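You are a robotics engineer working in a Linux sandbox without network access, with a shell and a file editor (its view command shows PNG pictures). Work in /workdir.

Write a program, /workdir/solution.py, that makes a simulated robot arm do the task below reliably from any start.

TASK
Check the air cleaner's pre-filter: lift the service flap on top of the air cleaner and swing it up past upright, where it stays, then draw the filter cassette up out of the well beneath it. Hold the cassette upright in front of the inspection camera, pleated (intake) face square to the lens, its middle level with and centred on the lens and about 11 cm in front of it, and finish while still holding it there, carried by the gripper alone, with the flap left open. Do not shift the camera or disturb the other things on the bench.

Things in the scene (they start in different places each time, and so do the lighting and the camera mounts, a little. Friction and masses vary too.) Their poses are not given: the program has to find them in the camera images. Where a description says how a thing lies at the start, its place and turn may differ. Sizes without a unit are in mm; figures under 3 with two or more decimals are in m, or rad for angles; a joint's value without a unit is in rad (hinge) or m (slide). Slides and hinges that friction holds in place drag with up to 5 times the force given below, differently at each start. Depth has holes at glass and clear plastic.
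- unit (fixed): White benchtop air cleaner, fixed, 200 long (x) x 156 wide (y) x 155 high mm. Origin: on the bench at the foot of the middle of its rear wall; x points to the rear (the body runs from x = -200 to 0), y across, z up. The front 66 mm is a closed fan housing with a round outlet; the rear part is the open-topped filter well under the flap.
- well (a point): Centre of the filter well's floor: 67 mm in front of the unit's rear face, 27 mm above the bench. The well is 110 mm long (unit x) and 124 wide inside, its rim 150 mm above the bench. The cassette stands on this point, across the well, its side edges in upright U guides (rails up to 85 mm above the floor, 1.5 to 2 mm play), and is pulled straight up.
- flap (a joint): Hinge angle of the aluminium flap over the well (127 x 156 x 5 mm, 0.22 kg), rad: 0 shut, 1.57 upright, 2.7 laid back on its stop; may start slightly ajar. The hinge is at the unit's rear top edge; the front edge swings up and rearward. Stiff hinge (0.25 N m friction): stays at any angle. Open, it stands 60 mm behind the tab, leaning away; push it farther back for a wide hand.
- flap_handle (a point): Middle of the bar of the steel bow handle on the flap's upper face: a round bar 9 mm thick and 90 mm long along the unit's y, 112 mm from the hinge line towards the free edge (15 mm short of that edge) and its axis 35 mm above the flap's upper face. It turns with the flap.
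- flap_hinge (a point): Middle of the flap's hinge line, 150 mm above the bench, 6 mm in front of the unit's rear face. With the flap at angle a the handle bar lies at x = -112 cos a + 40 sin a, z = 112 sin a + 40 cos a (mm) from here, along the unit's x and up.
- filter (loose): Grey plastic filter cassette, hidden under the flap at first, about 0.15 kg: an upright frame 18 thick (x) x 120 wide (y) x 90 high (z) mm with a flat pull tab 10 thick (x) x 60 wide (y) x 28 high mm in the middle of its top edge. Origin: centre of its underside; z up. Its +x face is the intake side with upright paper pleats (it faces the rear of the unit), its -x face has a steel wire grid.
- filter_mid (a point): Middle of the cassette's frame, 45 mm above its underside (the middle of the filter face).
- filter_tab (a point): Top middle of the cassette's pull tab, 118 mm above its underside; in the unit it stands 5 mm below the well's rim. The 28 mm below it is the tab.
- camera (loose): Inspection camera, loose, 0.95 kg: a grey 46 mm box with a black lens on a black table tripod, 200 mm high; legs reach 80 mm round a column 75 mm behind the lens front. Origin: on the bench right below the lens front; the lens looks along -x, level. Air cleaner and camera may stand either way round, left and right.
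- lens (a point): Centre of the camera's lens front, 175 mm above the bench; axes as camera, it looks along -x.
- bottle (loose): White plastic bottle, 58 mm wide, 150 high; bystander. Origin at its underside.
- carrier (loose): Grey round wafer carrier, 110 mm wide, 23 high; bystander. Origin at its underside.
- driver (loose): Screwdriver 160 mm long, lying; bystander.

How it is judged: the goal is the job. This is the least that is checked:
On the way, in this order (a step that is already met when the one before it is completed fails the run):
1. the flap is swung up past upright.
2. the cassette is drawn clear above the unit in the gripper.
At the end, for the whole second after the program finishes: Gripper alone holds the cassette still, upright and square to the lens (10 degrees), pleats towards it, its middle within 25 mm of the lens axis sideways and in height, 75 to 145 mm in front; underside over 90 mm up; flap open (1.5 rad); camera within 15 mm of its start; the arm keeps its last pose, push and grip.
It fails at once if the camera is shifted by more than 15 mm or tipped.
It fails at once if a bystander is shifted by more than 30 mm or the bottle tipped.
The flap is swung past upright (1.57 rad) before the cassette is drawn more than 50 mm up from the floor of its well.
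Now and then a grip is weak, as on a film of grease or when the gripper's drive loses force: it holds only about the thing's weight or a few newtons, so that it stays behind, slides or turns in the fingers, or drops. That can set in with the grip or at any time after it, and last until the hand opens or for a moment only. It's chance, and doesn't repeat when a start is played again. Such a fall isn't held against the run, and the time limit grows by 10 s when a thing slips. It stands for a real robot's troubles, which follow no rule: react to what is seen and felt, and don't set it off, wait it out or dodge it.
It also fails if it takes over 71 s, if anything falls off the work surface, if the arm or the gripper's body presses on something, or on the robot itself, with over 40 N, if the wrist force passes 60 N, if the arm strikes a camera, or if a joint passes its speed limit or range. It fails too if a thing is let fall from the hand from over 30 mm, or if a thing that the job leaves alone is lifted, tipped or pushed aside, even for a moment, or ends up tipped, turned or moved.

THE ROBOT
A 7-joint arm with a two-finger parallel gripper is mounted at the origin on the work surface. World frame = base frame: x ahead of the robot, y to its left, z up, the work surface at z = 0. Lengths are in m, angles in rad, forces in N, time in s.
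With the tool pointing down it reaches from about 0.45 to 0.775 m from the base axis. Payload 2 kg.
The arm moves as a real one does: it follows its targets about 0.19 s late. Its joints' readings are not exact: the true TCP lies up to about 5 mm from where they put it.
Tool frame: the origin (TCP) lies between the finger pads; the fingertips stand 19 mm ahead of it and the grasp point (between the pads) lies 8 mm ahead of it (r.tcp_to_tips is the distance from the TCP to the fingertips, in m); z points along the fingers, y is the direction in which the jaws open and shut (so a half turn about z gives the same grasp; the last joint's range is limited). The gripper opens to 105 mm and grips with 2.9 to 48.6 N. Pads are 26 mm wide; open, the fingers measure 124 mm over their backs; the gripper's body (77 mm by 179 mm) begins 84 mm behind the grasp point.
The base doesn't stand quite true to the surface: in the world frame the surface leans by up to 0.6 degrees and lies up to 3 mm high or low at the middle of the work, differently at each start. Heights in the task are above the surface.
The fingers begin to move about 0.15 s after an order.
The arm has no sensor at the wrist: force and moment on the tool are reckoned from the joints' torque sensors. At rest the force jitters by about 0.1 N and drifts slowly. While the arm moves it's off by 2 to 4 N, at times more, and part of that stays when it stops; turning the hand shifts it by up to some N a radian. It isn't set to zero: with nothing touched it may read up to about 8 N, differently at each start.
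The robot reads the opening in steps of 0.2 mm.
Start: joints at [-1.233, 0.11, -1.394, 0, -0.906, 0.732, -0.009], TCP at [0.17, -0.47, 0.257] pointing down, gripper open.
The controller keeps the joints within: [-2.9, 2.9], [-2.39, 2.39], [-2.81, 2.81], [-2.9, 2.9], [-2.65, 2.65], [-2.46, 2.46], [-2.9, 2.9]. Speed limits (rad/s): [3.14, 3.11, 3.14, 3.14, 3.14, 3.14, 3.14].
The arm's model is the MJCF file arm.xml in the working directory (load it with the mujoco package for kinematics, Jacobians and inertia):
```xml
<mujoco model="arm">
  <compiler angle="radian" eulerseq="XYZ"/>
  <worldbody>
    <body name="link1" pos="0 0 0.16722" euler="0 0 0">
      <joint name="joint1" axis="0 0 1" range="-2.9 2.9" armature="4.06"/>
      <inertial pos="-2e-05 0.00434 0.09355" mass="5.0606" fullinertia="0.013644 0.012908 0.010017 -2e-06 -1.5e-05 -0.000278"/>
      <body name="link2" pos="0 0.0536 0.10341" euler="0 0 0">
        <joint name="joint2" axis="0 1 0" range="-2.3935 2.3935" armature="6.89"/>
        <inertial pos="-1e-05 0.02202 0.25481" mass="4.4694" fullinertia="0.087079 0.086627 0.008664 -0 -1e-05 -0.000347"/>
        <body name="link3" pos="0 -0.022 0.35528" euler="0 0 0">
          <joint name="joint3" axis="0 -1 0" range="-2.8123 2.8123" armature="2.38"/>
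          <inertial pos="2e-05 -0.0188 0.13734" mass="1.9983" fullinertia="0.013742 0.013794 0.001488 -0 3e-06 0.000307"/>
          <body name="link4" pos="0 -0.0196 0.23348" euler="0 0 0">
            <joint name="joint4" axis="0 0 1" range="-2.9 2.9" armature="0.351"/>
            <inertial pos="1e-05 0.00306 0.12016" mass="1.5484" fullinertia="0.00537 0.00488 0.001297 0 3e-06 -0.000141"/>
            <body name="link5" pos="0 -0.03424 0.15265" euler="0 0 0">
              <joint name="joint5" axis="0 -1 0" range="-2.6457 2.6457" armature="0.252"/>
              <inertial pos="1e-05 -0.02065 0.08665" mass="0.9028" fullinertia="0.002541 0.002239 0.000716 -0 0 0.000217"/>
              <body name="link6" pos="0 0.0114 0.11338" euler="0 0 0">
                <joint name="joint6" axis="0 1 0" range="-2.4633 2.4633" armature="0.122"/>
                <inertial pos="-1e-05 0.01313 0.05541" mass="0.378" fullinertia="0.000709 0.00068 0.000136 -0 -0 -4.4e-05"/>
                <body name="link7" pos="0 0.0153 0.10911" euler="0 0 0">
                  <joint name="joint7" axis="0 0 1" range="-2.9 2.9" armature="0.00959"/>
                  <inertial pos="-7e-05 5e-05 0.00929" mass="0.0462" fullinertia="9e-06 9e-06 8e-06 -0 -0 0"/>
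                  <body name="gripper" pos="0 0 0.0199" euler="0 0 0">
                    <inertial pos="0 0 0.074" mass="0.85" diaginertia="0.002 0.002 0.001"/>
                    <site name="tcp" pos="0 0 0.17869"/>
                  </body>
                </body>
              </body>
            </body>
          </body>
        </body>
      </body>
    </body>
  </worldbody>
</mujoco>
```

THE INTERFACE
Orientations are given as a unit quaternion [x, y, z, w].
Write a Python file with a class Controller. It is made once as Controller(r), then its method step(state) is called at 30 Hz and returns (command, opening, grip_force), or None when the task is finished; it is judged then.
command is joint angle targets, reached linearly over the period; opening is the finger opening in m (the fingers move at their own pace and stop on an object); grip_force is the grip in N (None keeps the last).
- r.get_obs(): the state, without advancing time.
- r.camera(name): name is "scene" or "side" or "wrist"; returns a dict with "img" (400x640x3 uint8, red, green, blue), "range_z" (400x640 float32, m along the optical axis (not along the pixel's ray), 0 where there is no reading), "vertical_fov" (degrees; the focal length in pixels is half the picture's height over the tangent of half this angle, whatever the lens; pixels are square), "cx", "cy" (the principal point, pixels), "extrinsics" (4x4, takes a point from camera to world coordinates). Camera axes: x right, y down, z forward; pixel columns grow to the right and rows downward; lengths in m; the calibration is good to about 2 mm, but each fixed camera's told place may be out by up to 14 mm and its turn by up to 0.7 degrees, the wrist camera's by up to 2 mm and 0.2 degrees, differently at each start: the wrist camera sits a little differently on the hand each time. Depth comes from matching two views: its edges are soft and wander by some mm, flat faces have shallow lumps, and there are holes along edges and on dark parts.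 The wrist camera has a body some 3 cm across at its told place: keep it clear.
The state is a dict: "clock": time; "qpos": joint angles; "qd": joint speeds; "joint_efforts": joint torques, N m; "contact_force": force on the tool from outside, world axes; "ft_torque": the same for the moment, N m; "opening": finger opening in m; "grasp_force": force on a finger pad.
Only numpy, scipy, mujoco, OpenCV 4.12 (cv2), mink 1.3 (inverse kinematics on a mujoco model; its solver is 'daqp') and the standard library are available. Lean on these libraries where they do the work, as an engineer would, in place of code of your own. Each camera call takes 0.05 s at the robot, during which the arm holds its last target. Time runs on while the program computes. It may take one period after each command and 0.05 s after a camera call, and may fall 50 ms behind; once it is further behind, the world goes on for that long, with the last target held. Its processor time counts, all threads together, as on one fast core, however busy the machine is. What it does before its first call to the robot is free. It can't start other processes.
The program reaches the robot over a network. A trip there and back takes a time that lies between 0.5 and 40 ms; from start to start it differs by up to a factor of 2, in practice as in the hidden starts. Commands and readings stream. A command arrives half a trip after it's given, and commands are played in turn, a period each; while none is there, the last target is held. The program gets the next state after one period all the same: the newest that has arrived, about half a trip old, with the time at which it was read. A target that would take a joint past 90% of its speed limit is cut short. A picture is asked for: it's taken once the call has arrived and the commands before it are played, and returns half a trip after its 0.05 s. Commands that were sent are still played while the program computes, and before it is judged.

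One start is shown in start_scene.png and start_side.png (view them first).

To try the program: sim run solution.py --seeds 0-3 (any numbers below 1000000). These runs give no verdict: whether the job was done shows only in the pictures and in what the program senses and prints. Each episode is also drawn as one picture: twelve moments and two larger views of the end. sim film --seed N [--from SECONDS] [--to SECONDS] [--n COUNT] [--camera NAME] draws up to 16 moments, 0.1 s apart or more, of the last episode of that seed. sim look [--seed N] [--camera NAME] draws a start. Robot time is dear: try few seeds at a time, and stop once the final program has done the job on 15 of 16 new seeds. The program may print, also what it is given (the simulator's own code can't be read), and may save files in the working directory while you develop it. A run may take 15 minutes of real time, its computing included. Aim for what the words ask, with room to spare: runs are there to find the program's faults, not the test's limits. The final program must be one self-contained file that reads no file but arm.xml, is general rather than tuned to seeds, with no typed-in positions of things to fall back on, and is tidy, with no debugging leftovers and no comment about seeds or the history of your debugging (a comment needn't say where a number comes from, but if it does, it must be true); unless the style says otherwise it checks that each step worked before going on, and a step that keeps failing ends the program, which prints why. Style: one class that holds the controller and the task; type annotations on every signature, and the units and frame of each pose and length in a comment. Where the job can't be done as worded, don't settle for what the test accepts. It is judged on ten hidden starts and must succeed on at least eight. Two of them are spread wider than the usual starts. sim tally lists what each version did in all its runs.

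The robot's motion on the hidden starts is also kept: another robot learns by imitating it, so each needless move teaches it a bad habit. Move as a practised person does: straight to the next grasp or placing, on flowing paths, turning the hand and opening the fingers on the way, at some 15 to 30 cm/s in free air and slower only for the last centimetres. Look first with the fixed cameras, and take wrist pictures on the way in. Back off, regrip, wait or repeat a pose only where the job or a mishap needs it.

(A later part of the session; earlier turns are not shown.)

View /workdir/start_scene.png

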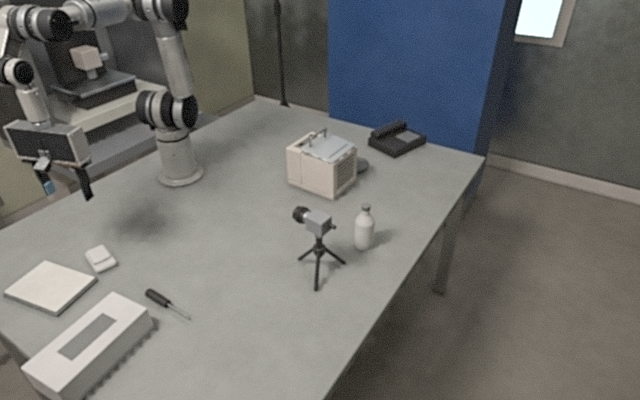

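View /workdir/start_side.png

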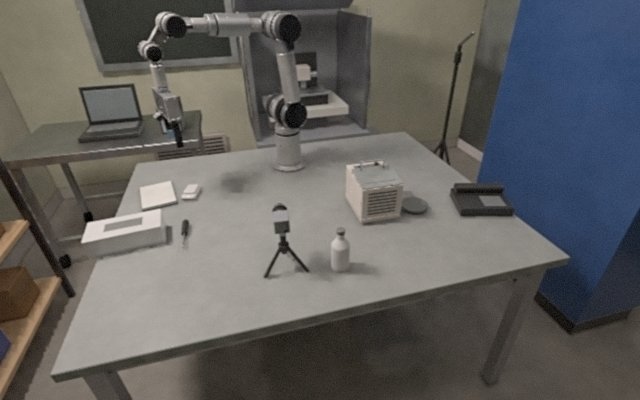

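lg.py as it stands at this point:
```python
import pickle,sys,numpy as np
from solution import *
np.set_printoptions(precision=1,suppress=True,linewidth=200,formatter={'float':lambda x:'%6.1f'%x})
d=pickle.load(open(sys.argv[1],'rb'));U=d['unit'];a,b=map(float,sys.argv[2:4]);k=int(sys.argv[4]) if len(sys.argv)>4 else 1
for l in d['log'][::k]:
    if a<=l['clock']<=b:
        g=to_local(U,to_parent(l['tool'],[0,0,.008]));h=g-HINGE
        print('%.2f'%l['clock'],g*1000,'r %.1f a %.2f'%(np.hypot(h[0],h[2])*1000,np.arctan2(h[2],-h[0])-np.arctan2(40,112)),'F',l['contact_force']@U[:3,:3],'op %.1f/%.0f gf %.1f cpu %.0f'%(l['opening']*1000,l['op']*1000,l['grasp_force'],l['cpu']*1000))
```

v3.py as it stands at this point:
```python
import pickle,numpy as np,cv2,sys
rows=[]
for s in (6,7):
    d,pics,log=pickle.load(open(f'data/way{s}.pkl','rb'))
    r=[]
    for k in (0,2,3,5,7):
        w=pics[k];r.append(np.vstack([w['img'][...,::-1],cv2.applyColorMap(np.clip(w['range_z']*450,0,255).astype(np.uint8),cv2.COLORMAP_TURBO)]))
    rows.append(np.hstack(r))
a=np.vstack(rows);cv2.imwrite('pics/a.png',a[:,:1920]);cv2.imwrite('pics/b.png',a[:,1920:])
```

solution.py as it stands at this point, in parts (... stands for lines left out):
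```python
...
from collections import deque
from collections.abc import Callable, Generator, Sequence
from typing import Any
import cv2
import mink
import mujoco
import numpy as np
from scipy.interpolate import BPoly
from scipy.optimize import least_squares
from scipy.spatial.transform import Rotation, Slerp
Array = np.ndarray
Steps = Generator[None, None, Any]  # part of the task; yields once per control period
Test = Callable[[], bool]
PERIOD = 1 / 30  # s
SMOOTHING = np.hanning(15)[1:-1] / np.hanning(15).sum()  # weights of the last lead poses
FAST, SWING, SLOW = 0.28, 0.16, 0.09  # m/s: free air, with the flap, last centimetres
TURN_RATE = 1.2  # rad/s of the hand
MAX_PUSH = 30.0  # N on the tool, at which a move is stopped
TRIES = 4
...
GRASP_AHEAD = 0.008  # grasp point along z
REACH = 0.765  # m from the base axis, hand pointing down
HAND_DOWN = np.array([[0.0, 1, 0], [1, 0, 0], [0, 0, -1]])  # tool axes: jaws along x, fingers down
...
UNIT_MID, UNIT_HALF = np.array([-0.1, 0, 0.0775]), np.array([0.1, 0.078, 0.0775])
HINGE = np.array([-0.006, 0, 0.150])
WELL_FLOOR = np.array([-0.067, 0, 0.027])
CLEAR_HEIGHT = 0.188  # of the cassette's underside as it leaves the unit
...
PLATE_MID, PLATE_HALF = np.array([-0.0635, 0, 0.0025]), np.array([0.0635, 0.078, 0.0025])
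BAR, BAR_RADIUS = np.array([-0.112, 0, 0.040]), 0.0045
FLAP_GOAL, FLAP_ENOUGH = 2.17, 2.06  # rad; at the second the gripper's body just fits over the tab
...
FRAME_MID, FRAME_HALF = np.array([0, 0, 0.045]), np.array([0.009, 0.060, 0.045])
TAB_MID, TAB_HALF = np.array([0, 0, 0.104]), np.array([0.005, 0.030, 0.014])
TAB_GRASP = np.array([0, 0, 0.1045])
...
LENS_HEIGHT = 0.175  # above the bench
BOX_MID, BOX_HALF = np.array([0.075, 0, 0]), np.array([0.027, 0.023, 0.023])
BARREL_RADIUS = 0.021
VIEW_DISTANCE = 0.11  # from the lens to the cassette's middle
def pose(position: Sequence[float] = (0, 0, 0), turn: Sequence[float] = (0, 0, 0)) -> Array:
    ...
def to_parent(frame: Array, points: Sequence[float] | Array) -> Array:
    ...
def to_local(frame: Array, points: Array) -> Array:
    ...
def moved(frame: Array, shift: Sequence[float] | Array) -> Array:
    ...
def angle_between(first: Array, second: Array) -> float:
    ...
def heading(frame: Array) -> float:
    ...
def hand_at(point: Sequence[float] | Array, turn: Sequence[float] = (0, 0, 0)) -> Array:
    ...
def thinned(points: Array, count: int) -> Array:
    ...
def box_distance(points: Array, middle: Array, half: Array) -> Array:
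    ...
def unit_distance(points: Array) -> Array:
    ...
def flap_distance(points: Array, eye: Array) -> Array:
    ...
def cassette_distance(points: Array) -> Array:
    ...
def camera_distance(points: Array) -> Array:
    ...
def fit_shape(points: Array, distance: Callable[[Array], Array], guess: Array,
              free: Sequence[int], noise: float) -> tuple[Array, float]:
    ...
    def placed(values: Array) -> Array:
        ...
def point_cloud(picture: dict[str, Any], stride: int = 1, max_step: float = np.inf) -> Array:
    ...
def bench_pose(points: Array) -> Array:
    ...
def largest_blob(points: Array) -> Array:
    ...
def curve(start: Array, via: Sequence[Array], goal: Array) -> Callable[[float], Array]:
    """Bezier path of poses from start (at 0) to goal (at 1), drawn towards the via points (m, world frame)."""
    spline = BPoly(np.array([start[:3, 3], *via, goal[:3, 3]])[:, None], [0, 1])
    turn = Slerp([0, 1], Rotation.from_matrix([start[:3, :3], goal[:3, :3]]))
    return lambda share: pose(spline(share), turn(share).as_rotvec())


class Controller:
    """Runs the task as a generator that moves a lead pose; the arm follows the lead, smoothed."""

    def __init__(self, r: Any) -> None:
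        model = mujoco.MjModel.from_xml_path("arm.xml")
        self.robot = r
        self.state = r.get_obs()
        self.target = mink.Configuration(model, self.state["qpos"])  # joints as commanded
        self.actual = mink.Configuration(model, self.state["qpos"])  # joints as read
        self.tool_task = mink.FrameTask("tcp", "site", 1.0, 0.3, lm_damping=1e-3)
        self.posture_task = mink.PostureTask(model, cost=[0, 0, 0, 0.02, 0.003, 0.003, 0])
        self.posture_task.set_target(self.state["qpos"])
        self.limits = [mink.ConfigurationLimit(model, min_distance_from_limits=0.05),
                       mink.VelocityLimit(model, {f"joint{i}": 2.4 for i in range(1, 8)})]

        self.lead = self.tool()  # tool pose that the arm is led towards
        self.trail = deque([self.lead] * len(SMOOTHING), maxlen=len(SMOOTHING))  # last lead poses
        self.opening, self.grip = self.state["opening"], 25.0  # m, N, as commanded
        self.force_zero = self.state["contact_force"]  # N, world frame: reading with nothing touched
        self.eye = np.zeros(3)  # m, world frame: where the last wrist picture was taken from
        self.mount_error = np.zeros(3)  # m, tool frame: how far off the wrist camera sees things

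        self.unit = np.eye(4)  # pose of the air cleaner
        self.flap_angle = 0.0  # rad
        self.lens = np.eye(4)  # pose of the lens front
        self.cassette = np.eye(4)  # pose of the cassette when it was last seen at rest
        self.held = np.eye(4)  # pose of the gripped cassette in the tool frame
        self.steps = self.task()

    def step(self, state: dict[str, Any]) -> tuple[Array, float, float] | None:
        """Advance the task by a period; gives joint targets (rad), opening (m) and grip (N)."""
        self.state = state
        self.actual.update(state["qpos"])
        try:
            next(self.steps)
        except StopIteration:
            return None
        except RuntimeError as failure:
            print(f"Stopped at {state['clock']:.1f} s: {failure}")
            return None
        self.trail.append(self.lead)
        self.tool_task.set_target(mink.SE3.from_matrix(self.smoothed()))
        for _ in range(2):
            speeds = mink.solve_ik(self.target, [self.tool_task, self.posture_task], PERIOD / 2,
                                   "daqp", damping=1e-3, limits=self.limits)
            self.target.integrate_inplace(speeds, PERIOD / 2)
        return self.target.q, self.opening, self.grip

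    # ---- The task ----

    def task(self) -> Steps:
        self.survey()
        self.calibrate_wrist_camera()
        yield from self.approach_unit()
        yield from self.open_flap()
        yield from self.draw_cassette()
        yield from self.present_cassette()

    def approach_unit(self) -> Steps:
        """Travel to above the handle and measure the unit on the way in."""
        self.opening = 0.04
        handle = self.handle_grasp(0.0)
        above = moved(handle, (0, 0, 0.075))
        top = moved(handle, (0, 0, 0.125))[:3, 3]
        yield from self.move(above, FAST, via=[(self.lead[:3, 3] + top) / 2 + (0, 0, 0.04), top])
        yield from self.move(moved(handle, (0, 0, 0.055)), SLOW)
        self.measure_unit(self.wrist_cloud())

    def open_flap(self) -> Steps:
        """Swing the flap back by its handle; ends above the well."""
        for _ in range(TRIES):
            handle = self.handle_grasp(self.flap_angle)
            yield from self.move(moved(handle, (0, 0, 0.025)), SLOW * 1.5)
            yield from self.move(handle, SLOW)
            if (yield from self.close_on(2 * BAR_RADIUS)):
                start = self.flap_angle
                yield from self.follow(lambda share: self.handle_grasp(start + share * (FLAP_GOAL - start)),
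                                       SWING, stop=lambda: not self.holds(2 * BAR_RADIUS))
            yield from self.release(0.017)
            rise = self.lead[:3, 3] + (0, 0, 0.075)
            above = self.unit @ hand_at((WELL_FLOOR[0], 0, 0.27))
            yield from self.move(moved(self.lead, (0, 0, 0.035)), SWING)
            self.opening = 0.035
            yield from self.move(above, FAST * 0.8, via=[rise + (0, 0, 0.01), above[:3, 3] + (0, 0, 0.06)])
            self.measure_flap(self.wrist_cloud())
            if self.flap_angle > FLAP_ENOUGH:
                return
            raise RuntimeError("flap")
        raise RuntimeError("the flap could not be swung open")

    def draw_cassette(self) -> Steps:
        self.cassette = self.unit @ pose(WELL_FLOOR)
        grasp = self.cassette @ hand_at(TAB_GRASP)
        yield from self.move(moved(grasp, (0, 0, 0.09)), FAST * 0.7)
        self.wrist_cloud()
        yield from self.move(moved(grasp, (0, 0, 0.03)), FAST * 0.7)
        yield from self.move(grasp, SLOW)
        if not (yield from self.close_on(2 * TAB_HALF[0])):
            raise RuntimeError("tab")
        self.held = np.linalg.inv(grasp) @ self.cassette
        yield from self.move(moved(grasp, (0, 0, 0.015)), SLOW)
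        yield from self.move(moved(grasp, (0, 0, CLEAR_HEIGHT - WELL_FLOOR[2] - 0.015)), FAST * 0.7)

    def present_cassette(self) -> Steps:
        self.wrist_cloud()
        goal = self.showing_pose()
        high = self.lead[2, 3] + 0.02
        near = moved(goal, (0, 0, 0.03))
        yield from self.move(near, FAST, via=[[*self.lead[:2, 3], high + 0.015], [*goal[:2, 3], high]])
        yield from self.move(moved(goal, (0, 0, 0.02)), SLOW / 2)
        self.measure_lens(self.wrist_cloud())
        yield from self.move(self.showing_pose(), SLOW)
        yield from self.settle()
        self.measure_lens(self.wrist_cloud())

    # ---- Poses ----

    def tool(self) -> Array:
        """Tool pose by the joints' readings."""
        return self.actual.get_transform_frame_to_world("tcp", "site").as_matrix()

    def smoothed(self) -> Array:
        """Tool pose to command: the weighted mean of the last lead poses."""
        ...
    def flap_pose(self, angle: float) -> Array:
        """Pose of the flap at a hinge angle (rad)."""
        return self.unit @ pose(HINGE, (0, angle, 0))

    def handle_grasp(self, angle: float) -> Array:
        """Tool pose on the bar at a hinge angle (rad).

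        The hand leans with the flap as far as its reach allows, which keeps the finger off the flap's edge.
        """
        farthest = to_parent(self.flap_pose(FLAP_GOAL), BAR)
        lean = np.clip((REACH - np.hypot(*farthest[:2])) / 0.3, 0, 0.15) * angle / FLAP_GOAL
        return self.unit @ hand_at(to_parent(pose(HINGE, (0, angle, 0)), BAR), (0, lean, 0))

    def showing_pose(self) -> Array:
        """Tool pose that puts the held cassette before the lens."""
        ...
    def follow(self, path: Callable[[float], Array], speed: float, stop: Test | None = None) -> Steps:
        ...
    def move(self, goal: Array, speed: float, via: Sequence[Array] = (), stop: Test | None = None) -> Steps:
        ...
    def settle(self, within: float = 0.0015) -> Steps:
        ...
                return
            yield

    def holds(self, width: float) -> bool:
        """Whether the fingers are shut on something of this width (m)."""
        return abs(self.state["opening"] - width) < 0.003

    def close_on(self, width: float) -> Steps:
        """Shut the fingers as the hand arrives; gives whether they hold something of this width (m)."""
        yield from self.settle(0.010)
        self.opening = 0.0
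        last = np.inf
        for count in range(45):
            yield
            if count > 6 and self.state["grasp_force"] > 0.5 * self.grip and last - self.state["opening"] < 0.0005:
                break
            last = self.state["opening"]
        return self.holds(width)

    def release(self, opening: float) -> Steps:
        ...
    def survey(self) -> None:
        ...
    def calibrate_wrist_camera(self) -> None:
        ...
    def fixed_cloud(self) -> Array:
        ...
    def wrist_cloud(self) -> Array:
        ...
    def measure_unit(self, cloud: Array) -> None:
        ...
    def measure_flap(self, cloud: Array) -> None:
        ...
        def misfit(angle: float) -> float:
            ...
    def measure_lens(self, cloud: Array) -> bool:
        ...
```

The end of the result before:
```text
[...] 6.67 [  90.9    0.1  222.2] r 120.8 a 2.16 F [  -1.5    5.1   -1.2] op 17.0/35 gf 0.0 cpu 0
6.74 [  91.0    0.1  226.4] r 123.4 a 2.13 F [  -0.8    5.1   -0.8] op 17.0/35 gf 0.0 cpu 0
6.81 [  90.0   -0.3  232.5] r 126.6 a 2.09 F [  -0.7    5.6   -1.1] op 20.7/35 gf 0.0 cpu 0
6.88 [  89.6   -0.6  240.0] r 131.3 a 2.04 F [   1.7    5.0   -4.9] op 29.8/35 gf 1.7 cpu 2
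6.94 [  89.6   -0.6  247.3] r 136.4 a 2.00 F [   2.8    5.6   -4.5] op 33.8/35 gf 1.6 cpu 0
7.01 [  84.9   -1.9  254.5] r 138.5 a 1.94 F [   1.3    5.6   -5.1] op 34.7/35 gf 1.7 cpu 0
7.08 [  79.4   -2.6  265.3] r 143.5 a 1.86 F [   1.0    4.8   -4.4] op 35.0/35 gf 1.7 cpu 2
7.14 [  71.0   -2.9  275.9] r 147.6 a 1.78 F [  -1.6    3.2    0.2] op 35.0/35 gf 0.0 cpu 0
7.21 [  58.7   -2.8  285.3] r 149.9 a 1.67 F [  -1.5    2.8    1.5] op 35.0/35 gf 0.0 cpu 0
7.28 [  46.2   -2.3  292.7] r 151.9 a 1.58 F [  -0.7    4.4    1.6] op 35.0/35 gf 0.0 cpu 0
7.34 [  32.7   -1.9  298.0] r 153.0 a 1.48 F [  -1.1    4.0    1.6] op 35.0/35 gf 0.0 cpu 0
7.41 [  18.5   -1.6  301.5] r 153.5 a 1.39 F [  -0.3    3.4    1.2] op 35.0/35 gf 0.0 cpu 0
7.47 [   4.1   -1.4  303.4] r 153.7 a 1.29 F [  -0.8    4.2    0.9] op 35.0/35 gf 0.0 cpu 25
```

```bash
cd /workdir; python - <<'E'
s=open('solution.py').read()
a=s.index('    def open_flap');b=s.index('    # ---- Poses')
s=s[:a]+'''    def open_flap(self) -> Steps:
        """Swing the flap back by its handle; ends on the way down to the well."""
        for _ in range(TRIES):
            start = self.flap_angle
            handle = self.handle_grasp(start)
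            yield from self.move(handle @ pose((0, 0, -0.025)), SWING)
            yield from self.move(handle, SLOW)
            swung = (yield from self.close_on(2 * BAR_RADIUS, BAR_GRIP)) and (yield from self.follow(
                lambda share: self.handle_grasp(start + share * (FLAP_GOAL - start)),
                SWING, stop=lambda: not self.holds(2 * BAR_RADIUS)))
            yield from self.release(0.016)
            yield from self.move(self.lead @ pose((0, 0, -0.045)), SWING)
            if swung:
                above = self.unit @ hand_at((WELL_FLOOR[0], 0, 0.23))
                yield from self.move(above, FAST, via=[self.lead[:3, 3] + (0, 0, 0.04), above[:3, 3] + (0, 0, 0.1)])
            else:
                yield from self.settle(0.01)
            cloud = self.wrist_cloud()
            self.measure_flap(cloud)
            if self.flap_angle > FLAP_ENOUGH:
                return
            raise RuntimeError("flap")
        raise RuntimeError("the flap could not be swung open")

    def draw_cassette(self) -> Steps:
        self.opening = 0.03
        self.cassette = self.unit @ pose(WELL_FLOOR)
        grasp = self.cassette @ hand_at(TAB_GRASP)
        yield from self.move(moved(grasp, (0, 0, 0.025)), SWING)
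        yield from self.move(grasp, SLOW)
        self.wrist_cloud()
        if not (yield from self.close_on(2 * TAB_HALF[0], TAB_GRIP)):
            raise RuntimeError("tab")
        self.held = np.linalg.inv(grasp) @ self.cassette
        yield from self.move(moved(grasp, (0, 0, 0.015)), SLOW)
        yield from self.move(moved(grasp, (0, 0, CLEAR_HEIGHT - WELL_FLOOR[2] - 0.015)), FAST * 0.7)

    def present_cassette(self) -> Steps:
        self.wrist_cloud()
        goal = self.showing_pose()
        high = self.lead[2, 3] + 0.02
        near = moved(goal, (0, 0, 0.03))
        yield from self.move(near, FAST, via=[[*self.lead[:2, 3], high + 0.015], [*goal[:2, 3], high]])
        yield from self.move(moved(goal, (0, 0, 0.015)), SLOW)
        self.measure_lens(self.wrist_cloud())
        yield from self.move(self.showing_pose(), SLOW)
        yield from self.settle()
        self.measure_lens(self.wrist_cloud())

'''+s[b:]
s=s.replace('''        return self.unit @ hand_at(to_parent(pose(HINGE, (0, angle, 0)), BAR), (0, lean, 0))''','''        rolled = pose((0, 0, BAR_RADIUS * (FLAP_GOAL - angle) - 0.002))
        return self.unit @ hand_at(to_parent(pose(HINGE, (0, angle, 0)), BAR), (0, lean, 0)) @ rolled''')
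s=s.replace('''finger off the flap's edge.
''','''finger off the flap's edge.
        The turning bar rolls down the pad that pushes it, so it is taken deep and allowed to roll.
''')
s=s.replace('def close_on(self, width: float)','def close_on(self, width: float, grip: float)').replace('        self.opening = 0.0\n','        self.opening, self.grip = 0.0, grip\n')
s=s.replace('TRIES = 4','BAR_GRIP, TAB_GRIP = 20.0, 35.0  # N\nTRIES = 4')
open('solution.py','w').write(s)
E
cat solution.py hook.py > dev.py; sim run dev.py --seeds 6-7
```

```text
seed 6: ran (13.47 s)
  peaks (forces smoothed over 0.04 s; joint_speed as a share of its limit): {'wrist_N': 17.66, 'joint_speed': 0.44}
  printed:
    0.00 survey None ([615.6, 190.5, 0.0, 0.0, 0.0, -4.1], [627.4, -166.5, 175.0, 0.0, 0.0, -5.6])
    3.09 measure_flap None 0.115
    3.09 measure_unit None ([609.1, 187.3, 1.2, 0.2, 0.8, -4.8], array([ 0.    , -0.0018,  0.    ]))
    7.47 measure_flap None 2.13
    11.37 measure_lens True [624.2, -169.0, 173.7, 0.0, 0.0, -4.7]
    12.12 measure_lens True [624.9, -168.6, 174.3, 0.0, 0.0, -6.2]
    data/run_609_187.pkl
seed 7: ran (14.73 s)
  peaks (forces smoothed over 0.04 s; joint_speed as a share of its limit): {'wrist_N': 23.43, 'joint_speed': 0.45}
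  printed:
    0.00 survey None ([596.5, -162.1, 0.0, 0.0, 0.0, -9.6], [580.1, 259.0, 175.0, 0.0, 0.0, 10.6])
    2.06 measure_flap None 0.05
    2.06 measure_unit None ([595.1, -167.3, -2.5, 1.0, 0.2, -9.9], array([ 0.    , -0.0008,  0.    ]))
    8.24 measure_flap None 2.11
    12.29 measure_lens True [582.5, 253.8, 174.8, 0.0, 0.0, 10.9]
    13.38 measure_lens True [582.1, 253.1, 174.7, 0.0, 0.0, 10.9]
    data/run_595_-167.pkl
seed 6 drawn, picture: /workdir/pics/film_23_6.png
seed 7 drawn, picture: /workdir/pics/film_23_7.png
2 run
```

View /workdir/pics/film_23_7.png

```bash
cd /workdir; python lg.py data/run_595_-167.pkl 2 14 3; cat > wp.py <<'E'
import pickle,sys,numpy as np,cv2
d=pickle.load(open(sys.argv[1],'rb'));ps=[p for p in d['pics'] if p['name']=='wrist'];ps=[ps[int(i)] for i in sys.argv[2:]] if len(sys.argv)>2 else ps[1:]
ims=[]
for p in ps:
    a=np.hstack([p['img'][...,::-1],cv2.applyColorMap(np.clip(p['range_z']*550,0,255).astype(np.uint8),cv2.COLORMAP_TURBO)]);cv2.putText(a,'%.2f'%p['clock'],(5,20),0,.7,(0,255,255));ims.append(a)
cv2.imwrite('pics/a.png',np.vstack(ims))
E
python wp.py data/run_595_-167.pkl 2 3 4 5
```

View /workdir/pics/a.png

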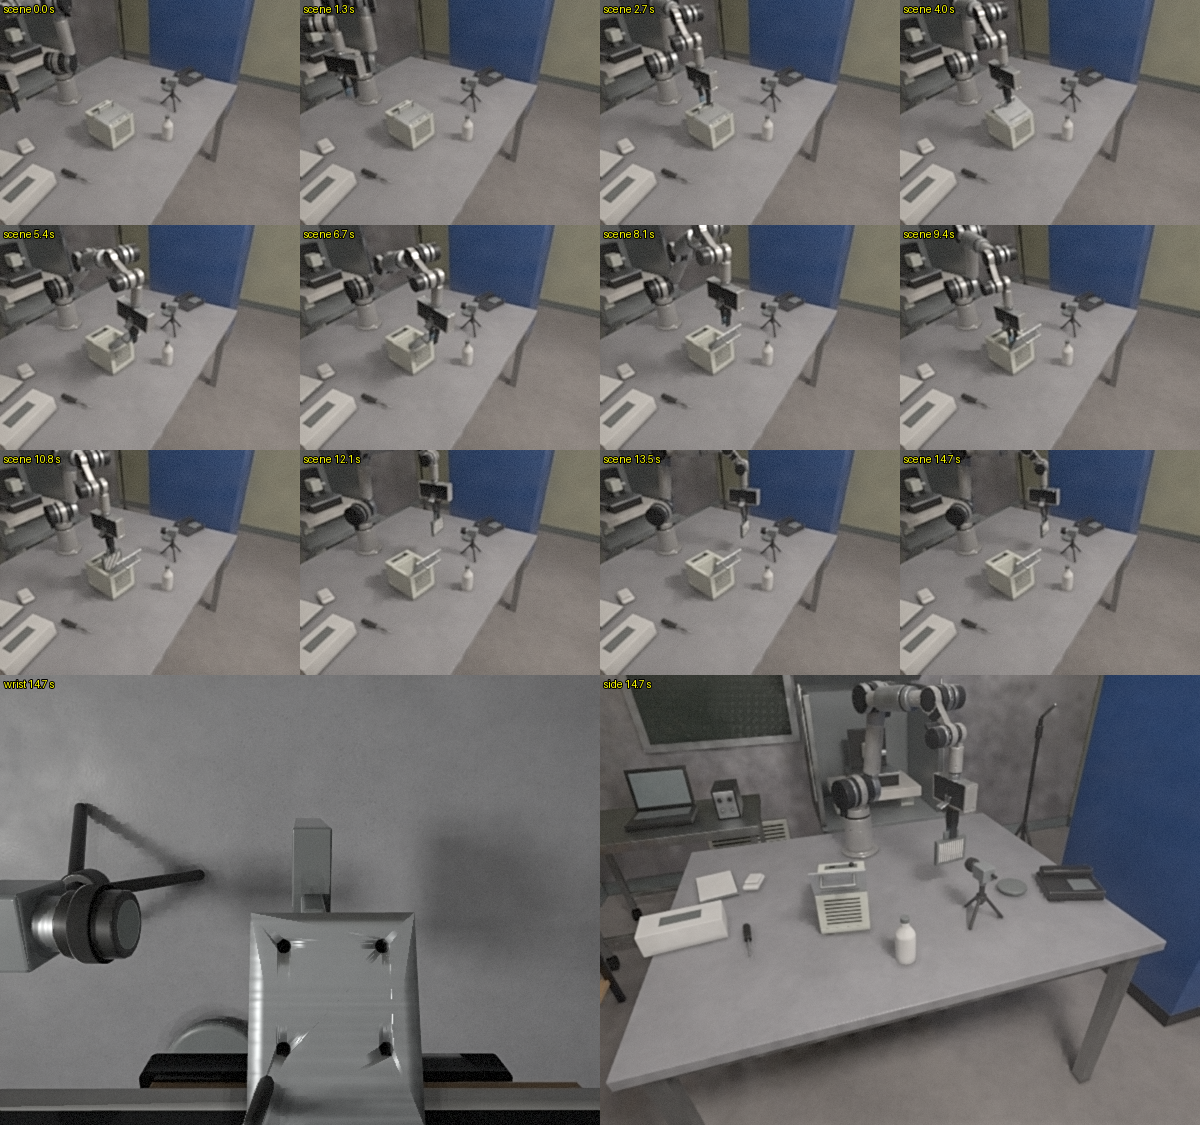

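```text
2.06 [-140.7  -18.2  282.5] r 188.9 a 0.43 F [   1.5   -2.5    0.6] op 40.1/40 gf 0.0 cpu 36
2.21 [-126.0    0.4  269.4] r 169.3 a 0.44 F [   1.5   -3.2   -0.6] op 40.1/40 gf 0.0 cpu 0
2.31 [-122.1    5.3  260.3] r 160.2 a 0.42 F [   2.4   -3.7    0.0] op 40.1/40 gf 0.0 cpu 1
2.41 [-119.8    5.9  249.0] r 150.8 a 0.37 F [   1.4   -3.1    0.1] op 40.1/40 gf 0.0 cpu 0
2.51 [-118.2    6.1  235.5] r 141.1 a 0.31 F [   1.3   -2.6    0.8] op 40.1/40 gf 0.0 cpu 0
2.61 [-117.0    5.0  221.7] r 132.1 a 0.23 F [   0.6   -2.4    0.5] op 40.1/40 gf 0.0 cpu 0
2.71 [-116.5    2.4  209.4] r 125.4 a 0.15 F [   2.5   -2.2    1.5] op 40.1/40 gf 0.0 cpu 0
2.81 [-116.4    0.9  199.7] r 121.0 a 0.08 F [   2.2   -2.2    1.4] op 40.1/40 gf 0.0 cpu 0
2.91 [-116.3    0.4  193.3] r 118.5 a 0.03 F [   2.8   -2.2    1.6] op 40.1/0 gf 0.0 cpu 1
3.01 [-116.2    0.2  190.1] r 117.2 a 0.01 F [   2.8   -2.7    1.5] op 39.4/0 gf 0.0 cpu 0
3.11 [-115.9    0.1  189.0] r 116.6 a -0.00 F [   2.6   -2.6    1.2] op 26.6/0 gf 0.0 cpu 0
3.21 [-115.7    0.0  188.6] r 116.3 a -0.00 F [   1.3   -2.5    0.7] op 9.8/0 gf 4.4 cpu 0
3.31 [-115.0    0.0  188.6] r 115.7 a -0.00 F [   0.2   -2.2    5.2] op 8.6/0 gf 20.0 cpu 0
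3.41 [-115.0    0.0  188.6] r 115.7 a -0.00 F [   0.2   -2.2    5.2] op 8.6/0 gf 20.0 cpu 1
3.51 [-115.1    0.0  188.5] r 115.7 a -0.00 F [   3.0   -2.8    8.9] op 8.6/0 gf 20.0 cpu 1
3.61 [-115.1    0.1  188.8] r 115.8 a -0.00 F [   4.6   -3.4  -11.5] op 8.6/0 gf 20.0 cpu 0
3.71 [-112.5    0.0  194.8] r 115.5 a 0.05 F [   1.3    0.9  -13.5] op 8.6/0 gf 20.0 cpu 1
3.81 [-107.1    0.1  205.2] r 115.2 a 0.16 F [  -1.3    4.0  -13.7] op 8.6/0 gf 20.0 cpu 0
3.91 [ -99.6    0.2  216.6] r 114.9 a 0.28 F [  -5.1    4.9   -9.5] op 8.6/0 gf 20.0 cpu 0
4.01 [ -90.3    0.4  227.8] r 114.7 a 0.40 F [  -8.0    3.4   -6.2] op 8.6/0 gf 20.0 cpu 0
4.11 [ -79.4    0.5  238.1] r 114.6 a 0.53 F [ -11.0    2.0   -0.8] op 8.6/0 gf 20.0 cpu 0
4.21 [ -67.0    0.7  247.2] r 114.7 a 0.67 F [ -14.1   -0.5    3.3] op 8.6/0 gf 20.0 cpu 0
4.31 [ -53.9    0.8  254.5] r 115.0 a 0.80 F [ -13.8   -0.5    8.5] op 8.6/0 gf 20.0 cpu 0
4.41 [ -39.9    0.9  260.2] r 115.3 a 0.93 F [ -14.7    1.4   14.8] op 8.6/0 gf 20.0 cpu 0
4.51 [ -22.9    1.0  264.5] r 115.7 a 1.08 F [ -11.2    2.9   17.3] op 8.6/0 gf 20.0 cpu 0
4.61 [  -5.0    0.9  265.7] r 115.7 a 1.24 F [  -9.2    3.3   15.5] op 8.6/0 gf 20.0 cpu 0
4.71 [  11.8    1.0  263.9] r 115.3 a 1.38 F [  -6.8    4.0   13.7] op 8.6/0 gf 20.0 cpu 0
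4.81 [  27.6    1.0  259.9] r 114.9 a 1.52 F [  -6.2    3.2   13.4] op 8.6/0 gf 20.0 cpu 0
4.91 [  42.5    1.0  253.9] r 114.7 a 1.66 F [  -4.9    3.0   10.3] op 8.6/0 gf 20.0 cpu 1
5.01 [  56.4    1.0  246.1] r 114.5 a 1.80 F [  -4.5    3.4   10.6] op 8.6/0 gf 20.0 cpu 0
5.11 [  68.6    1.0  236.9] r 114.5 a 1.94 F [  -4.2    3.9    9.9] op 8.6/0 gf 20.0 cpu 0
5.21 [  77.7    1.0  228.3] r 114.6 a 2.05 F [  -4.0    3.6    8.8] op 8.6/0 gf 20.0 cpu 0
5.31 [  82.8    0.9  222.7] r 114.8 a 2.11 F [  -5.2    2.5    7.3] op 8.6/0 gf 20.0 cpu 2
5.41 [  85.1    0.9  220.2] r 115.0 a 2.14 F [  -7.7    3.4    4.5] op 8.6/0 gf 20.0 cpu 0
5.51 [  85.5    0.9  219.8] r 115.1 a 2.15 F [  -5.7    3.2    2.6] op 8.6/0 gf 20.0 cpu 0
5.61 [  85.5    0.9  219.8] r 115.1 a 2.15 F [  -5.8    3.2    2.7] op 8.6/0 gf 20.0 cpu 0
5.71 [  85.5    0.9  219.8] r 115.1 a 2.15 F [  -5.7    3.3    2.7] op 8.6/0 gf 20.0 cpu 1
5.81 [  85.5    0.9  219.8] r 115.1 a 2.15 F [  -5.8    3.2    2.7] op 8.6/0 gf 20.0 cpu 0
5.91 [  85.5    0.9  219.8] r 115.1 a 2.15 F [  -5.8    3.3    2.7] op 8.6/0 gf 20.0 cpu 0
6.01 [  85.5    0.9  219.8] r 115.1 a 2.15 F [  -5.8    3.2    2.7] op 8.6/0 gf 20.0 cpu 0
6.11 [  85.5    0.9  219.8] r 115.1 a 2.15 F [  -5.8    3.3    2.6] op 8.6/0 gf 20.0 cpu 0
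6.21 [  85.5    0.9  219.8] r 115.1 a 2.15 F [  -5.9    3.3    2.6] op 8.6/16 gf 20.0 cpu 0
6.31 [  85.5    0.9  219.8] r 115.1 a 2.15 F [  -5.9    3.2    2.6] op 8.6/16 gf 20.0 cpu 0
6.41 [  87.1    0.2  219.7] r 116.4 a 2.16 F [  -1.7   -0.5    0.5] op 12.1/16 gf 1.6 cpu 1
6.51 [  88.9   -1.1  219.7] r 117.7 a 2.16 F [  -0.4   -1.9    1.0] op 15.6/16 gf 1.0 cpu 0
6.61 [  89.2   -2.1  220.3] r 118.3 a 2.16 F [  -0.4   -2.9    0.3] op 16.1/16 gf 1.1 cpu 0
6.71 [  89.3   -2.1  220.7] r 118.6 a 2.16 F [  -0.6   -4.3   -0.6] op 16.1/16 gf 1.4 cpu 0
6.81 [  89.4   -1.8  221.0] r 118.9 a 2.16 F [  -1.3   -6.1   -0.8] op 16.1/16 gf 1.7 cpu 0
6.91 [  89.4   -1.5  221.4] r 119.2 a 2.16 F [  -1.9   -6.8   -0.9] op 16.1/16 gf 2.1 cpu 0
7.01 [  89.4   -1.3  221.5] r 119.3 a 2.16 F [  -1.9   -7.3   -0.8] op 16.1/16 gf 2.1 cpu 1
7.11 [  89.4   -1.3  221.5] r 119.3 a 2.16 F [  -1.9   -7.3   -0.8] op 16.1/16 gf 2.1 cpu 0
7.21 [  89.4   -1.3  221.5] r 119.3 a 2.16 F [  -1.9   -7.3   -0.7] op 16.1/16 gf 2.1 cpu 1
7.31 [  89.4   -1.3  221.5] r 119.3 a 2.16 F [  -1.9   -7.2   -0.9] op 16.1/16 gf 2.1 cpu 0
7.41 [  89.5   -1.2  221.8] r 119.5 a 2.15 F [  -3.2   -4.9   -2.4] op 16.1/16 gf 2.4 cpu 0
7.51 [  89.7   -1.0  223.4] r 120.6 a 2.14 F [  -0.6   -4.4   -0.9] op 16.1/16 gf 1.1 cpu 2
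7.61 [  91.0   -0.4  231.7] r 126.8 a 2.10 F [   0.2   -3.8   -0.8] op 16.1/16 gf 1.1 cpu 0
7.71 [  94.1   -0.4  244.4] r 137.6 a 2.04 F [   2.7   -3.7    1.8] op 16.1/16 gf 0.0 cpu 0
7.81 [  93.2   -0.1  256.9] r 145.8 a 1.98 F [   4.9   -3.1    0.9] op 16.1/16 gf 0.0 cpu 1
7.91 [  84.0    1.1  271.0] r 150.8 a 1.87 F [   2.6   -3.8   -0.1] op 16.1/16 gf 0.0 cpu 0
8.01 [  67.1    2.8  285.2] r 153.7 a 1.72 F [   3.2   -4.3    0.3] op 16.1/16 gf 0.0 cpu 0
8.11 [  43.5    2.9  294.6] r 152.8 a 1.56 F [   2.0   -4.0    0.1] op 16.1/16 gf 0.0 cpu 2
8.21 [  17.4    2.5  297.0] r 148.8 a 1.39 F [   2.1   -5.6   -0.1] op 16.1/16 gf 0.0 cpu 0
8.36 [ -19.7    2.2  288.2] r 138.8 a 1.13 F [   3.0   -4.3    1.6] op 16.1/30 gf 0.0 cpu 0
8.46 [ -34.9    1.8  277.1] r 130.3 a 1.00 F [   2.7   -4.6    1.2] op 16.8/30 gf 0.0 cpu 0
8.56 [ -47.9    1.5  259.3] r 117.0 a 0.86 F [   3.3   -5.1    2.2] op 27.0/30 gf 0.0 cpu 0
8.66 [ -59.1    1.7  238.9] r 103.6 a 0.69 F [   1.2   -5.0    0.6] op 29.6/30 gf 0.0 cpu 0
8.76 [ -62.7    1.6  219.9] r 90.0 a 0.55 F [   2.0   -4.6    0.9] op 30.1/30 gf 0.0 cpu 2
8.86 [ -63.9    1.6  202.5] r 78.1 a 0.39 F [   2.6   -3.4   -0.5] op 30.1/30 gf 0.0 cpu 0
8.96 [ -64.4    1.4  186.3] r 68.8 a 0.21 F [   2.4   -3.0    0.4] op 30.1/30 gf 0.0 cpu 0
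9.11 [ -64.6    1.2  166.5] r 60.8 a -0.07 F [   1.4   -2.4   -0.6] op 30.1/30 gf 0.0 cpu 0
9.21 [ -64.9    1.9  157.0] r 59.3 a -0.22 F [   1.4   -2.9    0.5] op 30.1/30 gf 0.0 cpu 1
9.31 [ -65.2    1.3  148.4] r 59.2 a -0.37 F [   1.1   -3.9    0.1] op 30.1/30 gf 0.0 cpu 0
9.41 [ -65.3    0.5  140.4] r 60.1 a -0.50 F [   0.8   -4.1   -0.1] op 30.1/0 gf 0.0 cpu 0
9.51 [ -65.3   -0.0  135.1] r 61.2 a -0.59 F [   0.6   -3.5    1.2] op 30.1/0 gf 0.0 cpu 0
9.61 [ -66.3   -0.1  131.9] r 62.9 a -0.63 F [   0.6   -2.6    1.4] op 26.3/0 gf 0.0 cpu 0
9.71 [ -66.9   -0.1  129.5] r 64.3 a -0.67 F [   0.4   -3.6    2.3] op 11.2/0 gf 0.7 cpu 0
9.81 [ -66.8   -0.1  129.4] r 64.2 a -0.67 F [   0.6   -4.2    1.4] op 9.8/0 gf 34.9 cpu 1
9.91 [ -67.5   -0.0  129.6] r 64.7 a -0.66 F [   1.0   -4.0   -0.2] op 9.8/0 gf 34.9 cpu 0
10.01 [ -67.5   -0.0  130.7] r 64.4 a -0.65 F [   1.1   -3.5   -0.3] op 9.8/0 gf 34.9 cpu 1
10.11 [ -67.5    0.0  133.5] r 63.7 a -0.60 F [   0.8   -3.5   -0.9] op 9.8/0 gf 34.9 cpu 0
10.21 [ -67.8    0.2  138.2] r 62.9 a -0.53 F [   4.3   -4.0   -4.4] op 9.8/0 gf 34.9 cpu 1
10.31 [ -68.0    0.4  148.5] r 62.0 a -0.37 F [   5.6   -3.6   -3.9] op 9.8/0 gf 34.9 cpu 1
10.41 [ -67.6    0.6  165.1] r 63.5 a -0.10 F [   1.8   -3.5   -2.4] op 9.8/0 gf 34.9 cpu 0
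10.51 [ -67.6    0.9  183.3] r 70.0 a 0.15 F [   1.9   -2.5   -2.0] op 9.8/0 gf 34.9 cpu 1
10.61 [ -67.6    1.2  202.4] r 80.9 a 0.36 F [   2.6   -3.6   -1.6] op 9.8/0 gf 34.9 cpu 19
10.76 [ -67.2    1.5  228.8] r 99.7 a 0.57 F [   1.8   -4.6   -1.5] op 9.8/0 gf 34.9 cpu 0
10.86 [ -68.2    1.9  243.9] r 112.6 a 0.64 F [   1.6   -4.1   -1.6] op 9.8/0 gf 34.9 cpu 0
10.96 [ -69.3    3.1  260.5] r 127.4 a 0.71 F [   2.6   -3.9   -1.6] op 9.8/0 gf 34.9 cpu 0
11.06 [ -72.2   13.2  275.4] r 141.9 a 0.74 F [   2.6   -4.4   -1.6] op 9.8/0 gf 34.9 cpu 1
11.16 [ -77.0   33.4  287.0] r 154.3 a 0.75 F [   2.5   -4.7   -0.2] op 9.8/0 gf 34.9 cpu 0
11.26 [ -82.4   57.9  295.2] r 164.1 a 0.74 F [   3.1   -5.4   -0.7] op 9.8/0 gf 34.9 cpu 1
11.36 [ -91.1   84.2  297.9] r 170.7 a 0.71 F [   4.2   -5.6   -1.4] op 9.8/0 gf 34.9 cpu 0
11.46 [-100.3  111.1  298.9] r 176.2 a 0.66 F [   4.2   -5.4   -1.7] op 9.8/0 gf 34.9 cpu 0
11.56 [-109.5  138.0  299.0] r 181.4 a 0.62 F [   3.1   -6.1   -1.8] op 9.8/0 gf 34.9 cpu 0
11.66 [-119.3  164.8  298.3] r 186.6 a 0.58 F [   3.2   -4.6   -0.4] op 9.8/0 gf 34.9 cpu 1
11.76 [-129.4  191.4  297.0] r 191.9 a 0.53 F [   2.6   -3.9   -0.1] op 9.8/0 gf 34.9 cpu 1
11.86 [-138.5  218.1  295.3] r 196.7 a 0.49 F [   0.9   -3.7   -1.5] op 9.8/0 gf 34.9 cpu 1
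11.96 [-146.8  245.1  293.4] r 201.0 a 0.45 F [   2.5   -4.4   -2.6] op 9.8/0 gf 34.9 cpu 0
12.06 [-155.1  271.7  292.6] r 206.3 a 0.42 F [   2.5   -5.3   -1.3] op 9.8/0 gf 34.9 cpu 1
12.16 [-164.1  297.8  290.8] r 211.7 a 0.38 F [   2.9   -4.3   -0.2] op 9.8/0 gf 34.9 cpu 0
12.26 [-173.6  323.4  285.3] r 215.4 a 0.34 F [   4.3   -4.0   -1.4] op 9.8/0 gf 34.9 cpu 1
12.42 [-186.6  357.9  274.6] r 219.4 a 0.26 F [   0.5   -3.4   -1.0] op 9.8/0 gf 34.9 cpu 0
12.52 [-189.6  370.3  269.5] r 219.1 a 0.23 F [   0.6   -4.0    0.4] op 9.8/0 gf 34.9 cpu 0
12.62 [-189.8  378.3  260.2] r 214.3 a 0.20 F [   1.9   -1.3   -0.2] op 9.8/0 gf 34.9 cpu 0
12.72 [-190.8  379.9  248.6] r 209.4 a 0.15 F [   2.2   -0.9    0.3] op 9.8/0 gf 34.9 cpu 0
12.82 [-190.4  379.3  239.5] r 205.0 a 0.11 F [   2.7   -2.2   -0.7] op 9.8/0 gf 34.9 cpu 0
12.92 [-190.2  379.1  234.0] r 202.4 a 0.08 F [   2.4   -1.4   -0.6] op 9.8/0 gf 34.9 cpu 0
13.02 [-189.9  379.1  231.5] r 201.1 a 0.07 F [   1.9   -1.9   -0.2] op 9.8/0 gf 34.9 cpu 0
13.12 [-189.4  379.3  230.4] r 200.3 a 0.07 F [   1.6   -1.9    0.3] op 9.8/0 gf 34.9 cpu 0
13.22 [-188.9  379.7  229.8] r 199.5 a 0.07 F [   1.9   -2.0    0.2] op 9.8/0 gf 34.9 cpu 1
13.32 [-188.0  379.5  229.3] r 198.5 a 0.07 F [   2.3   -2.3    0.4] op 9.8/0 gf 34.9 cpu 0
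```

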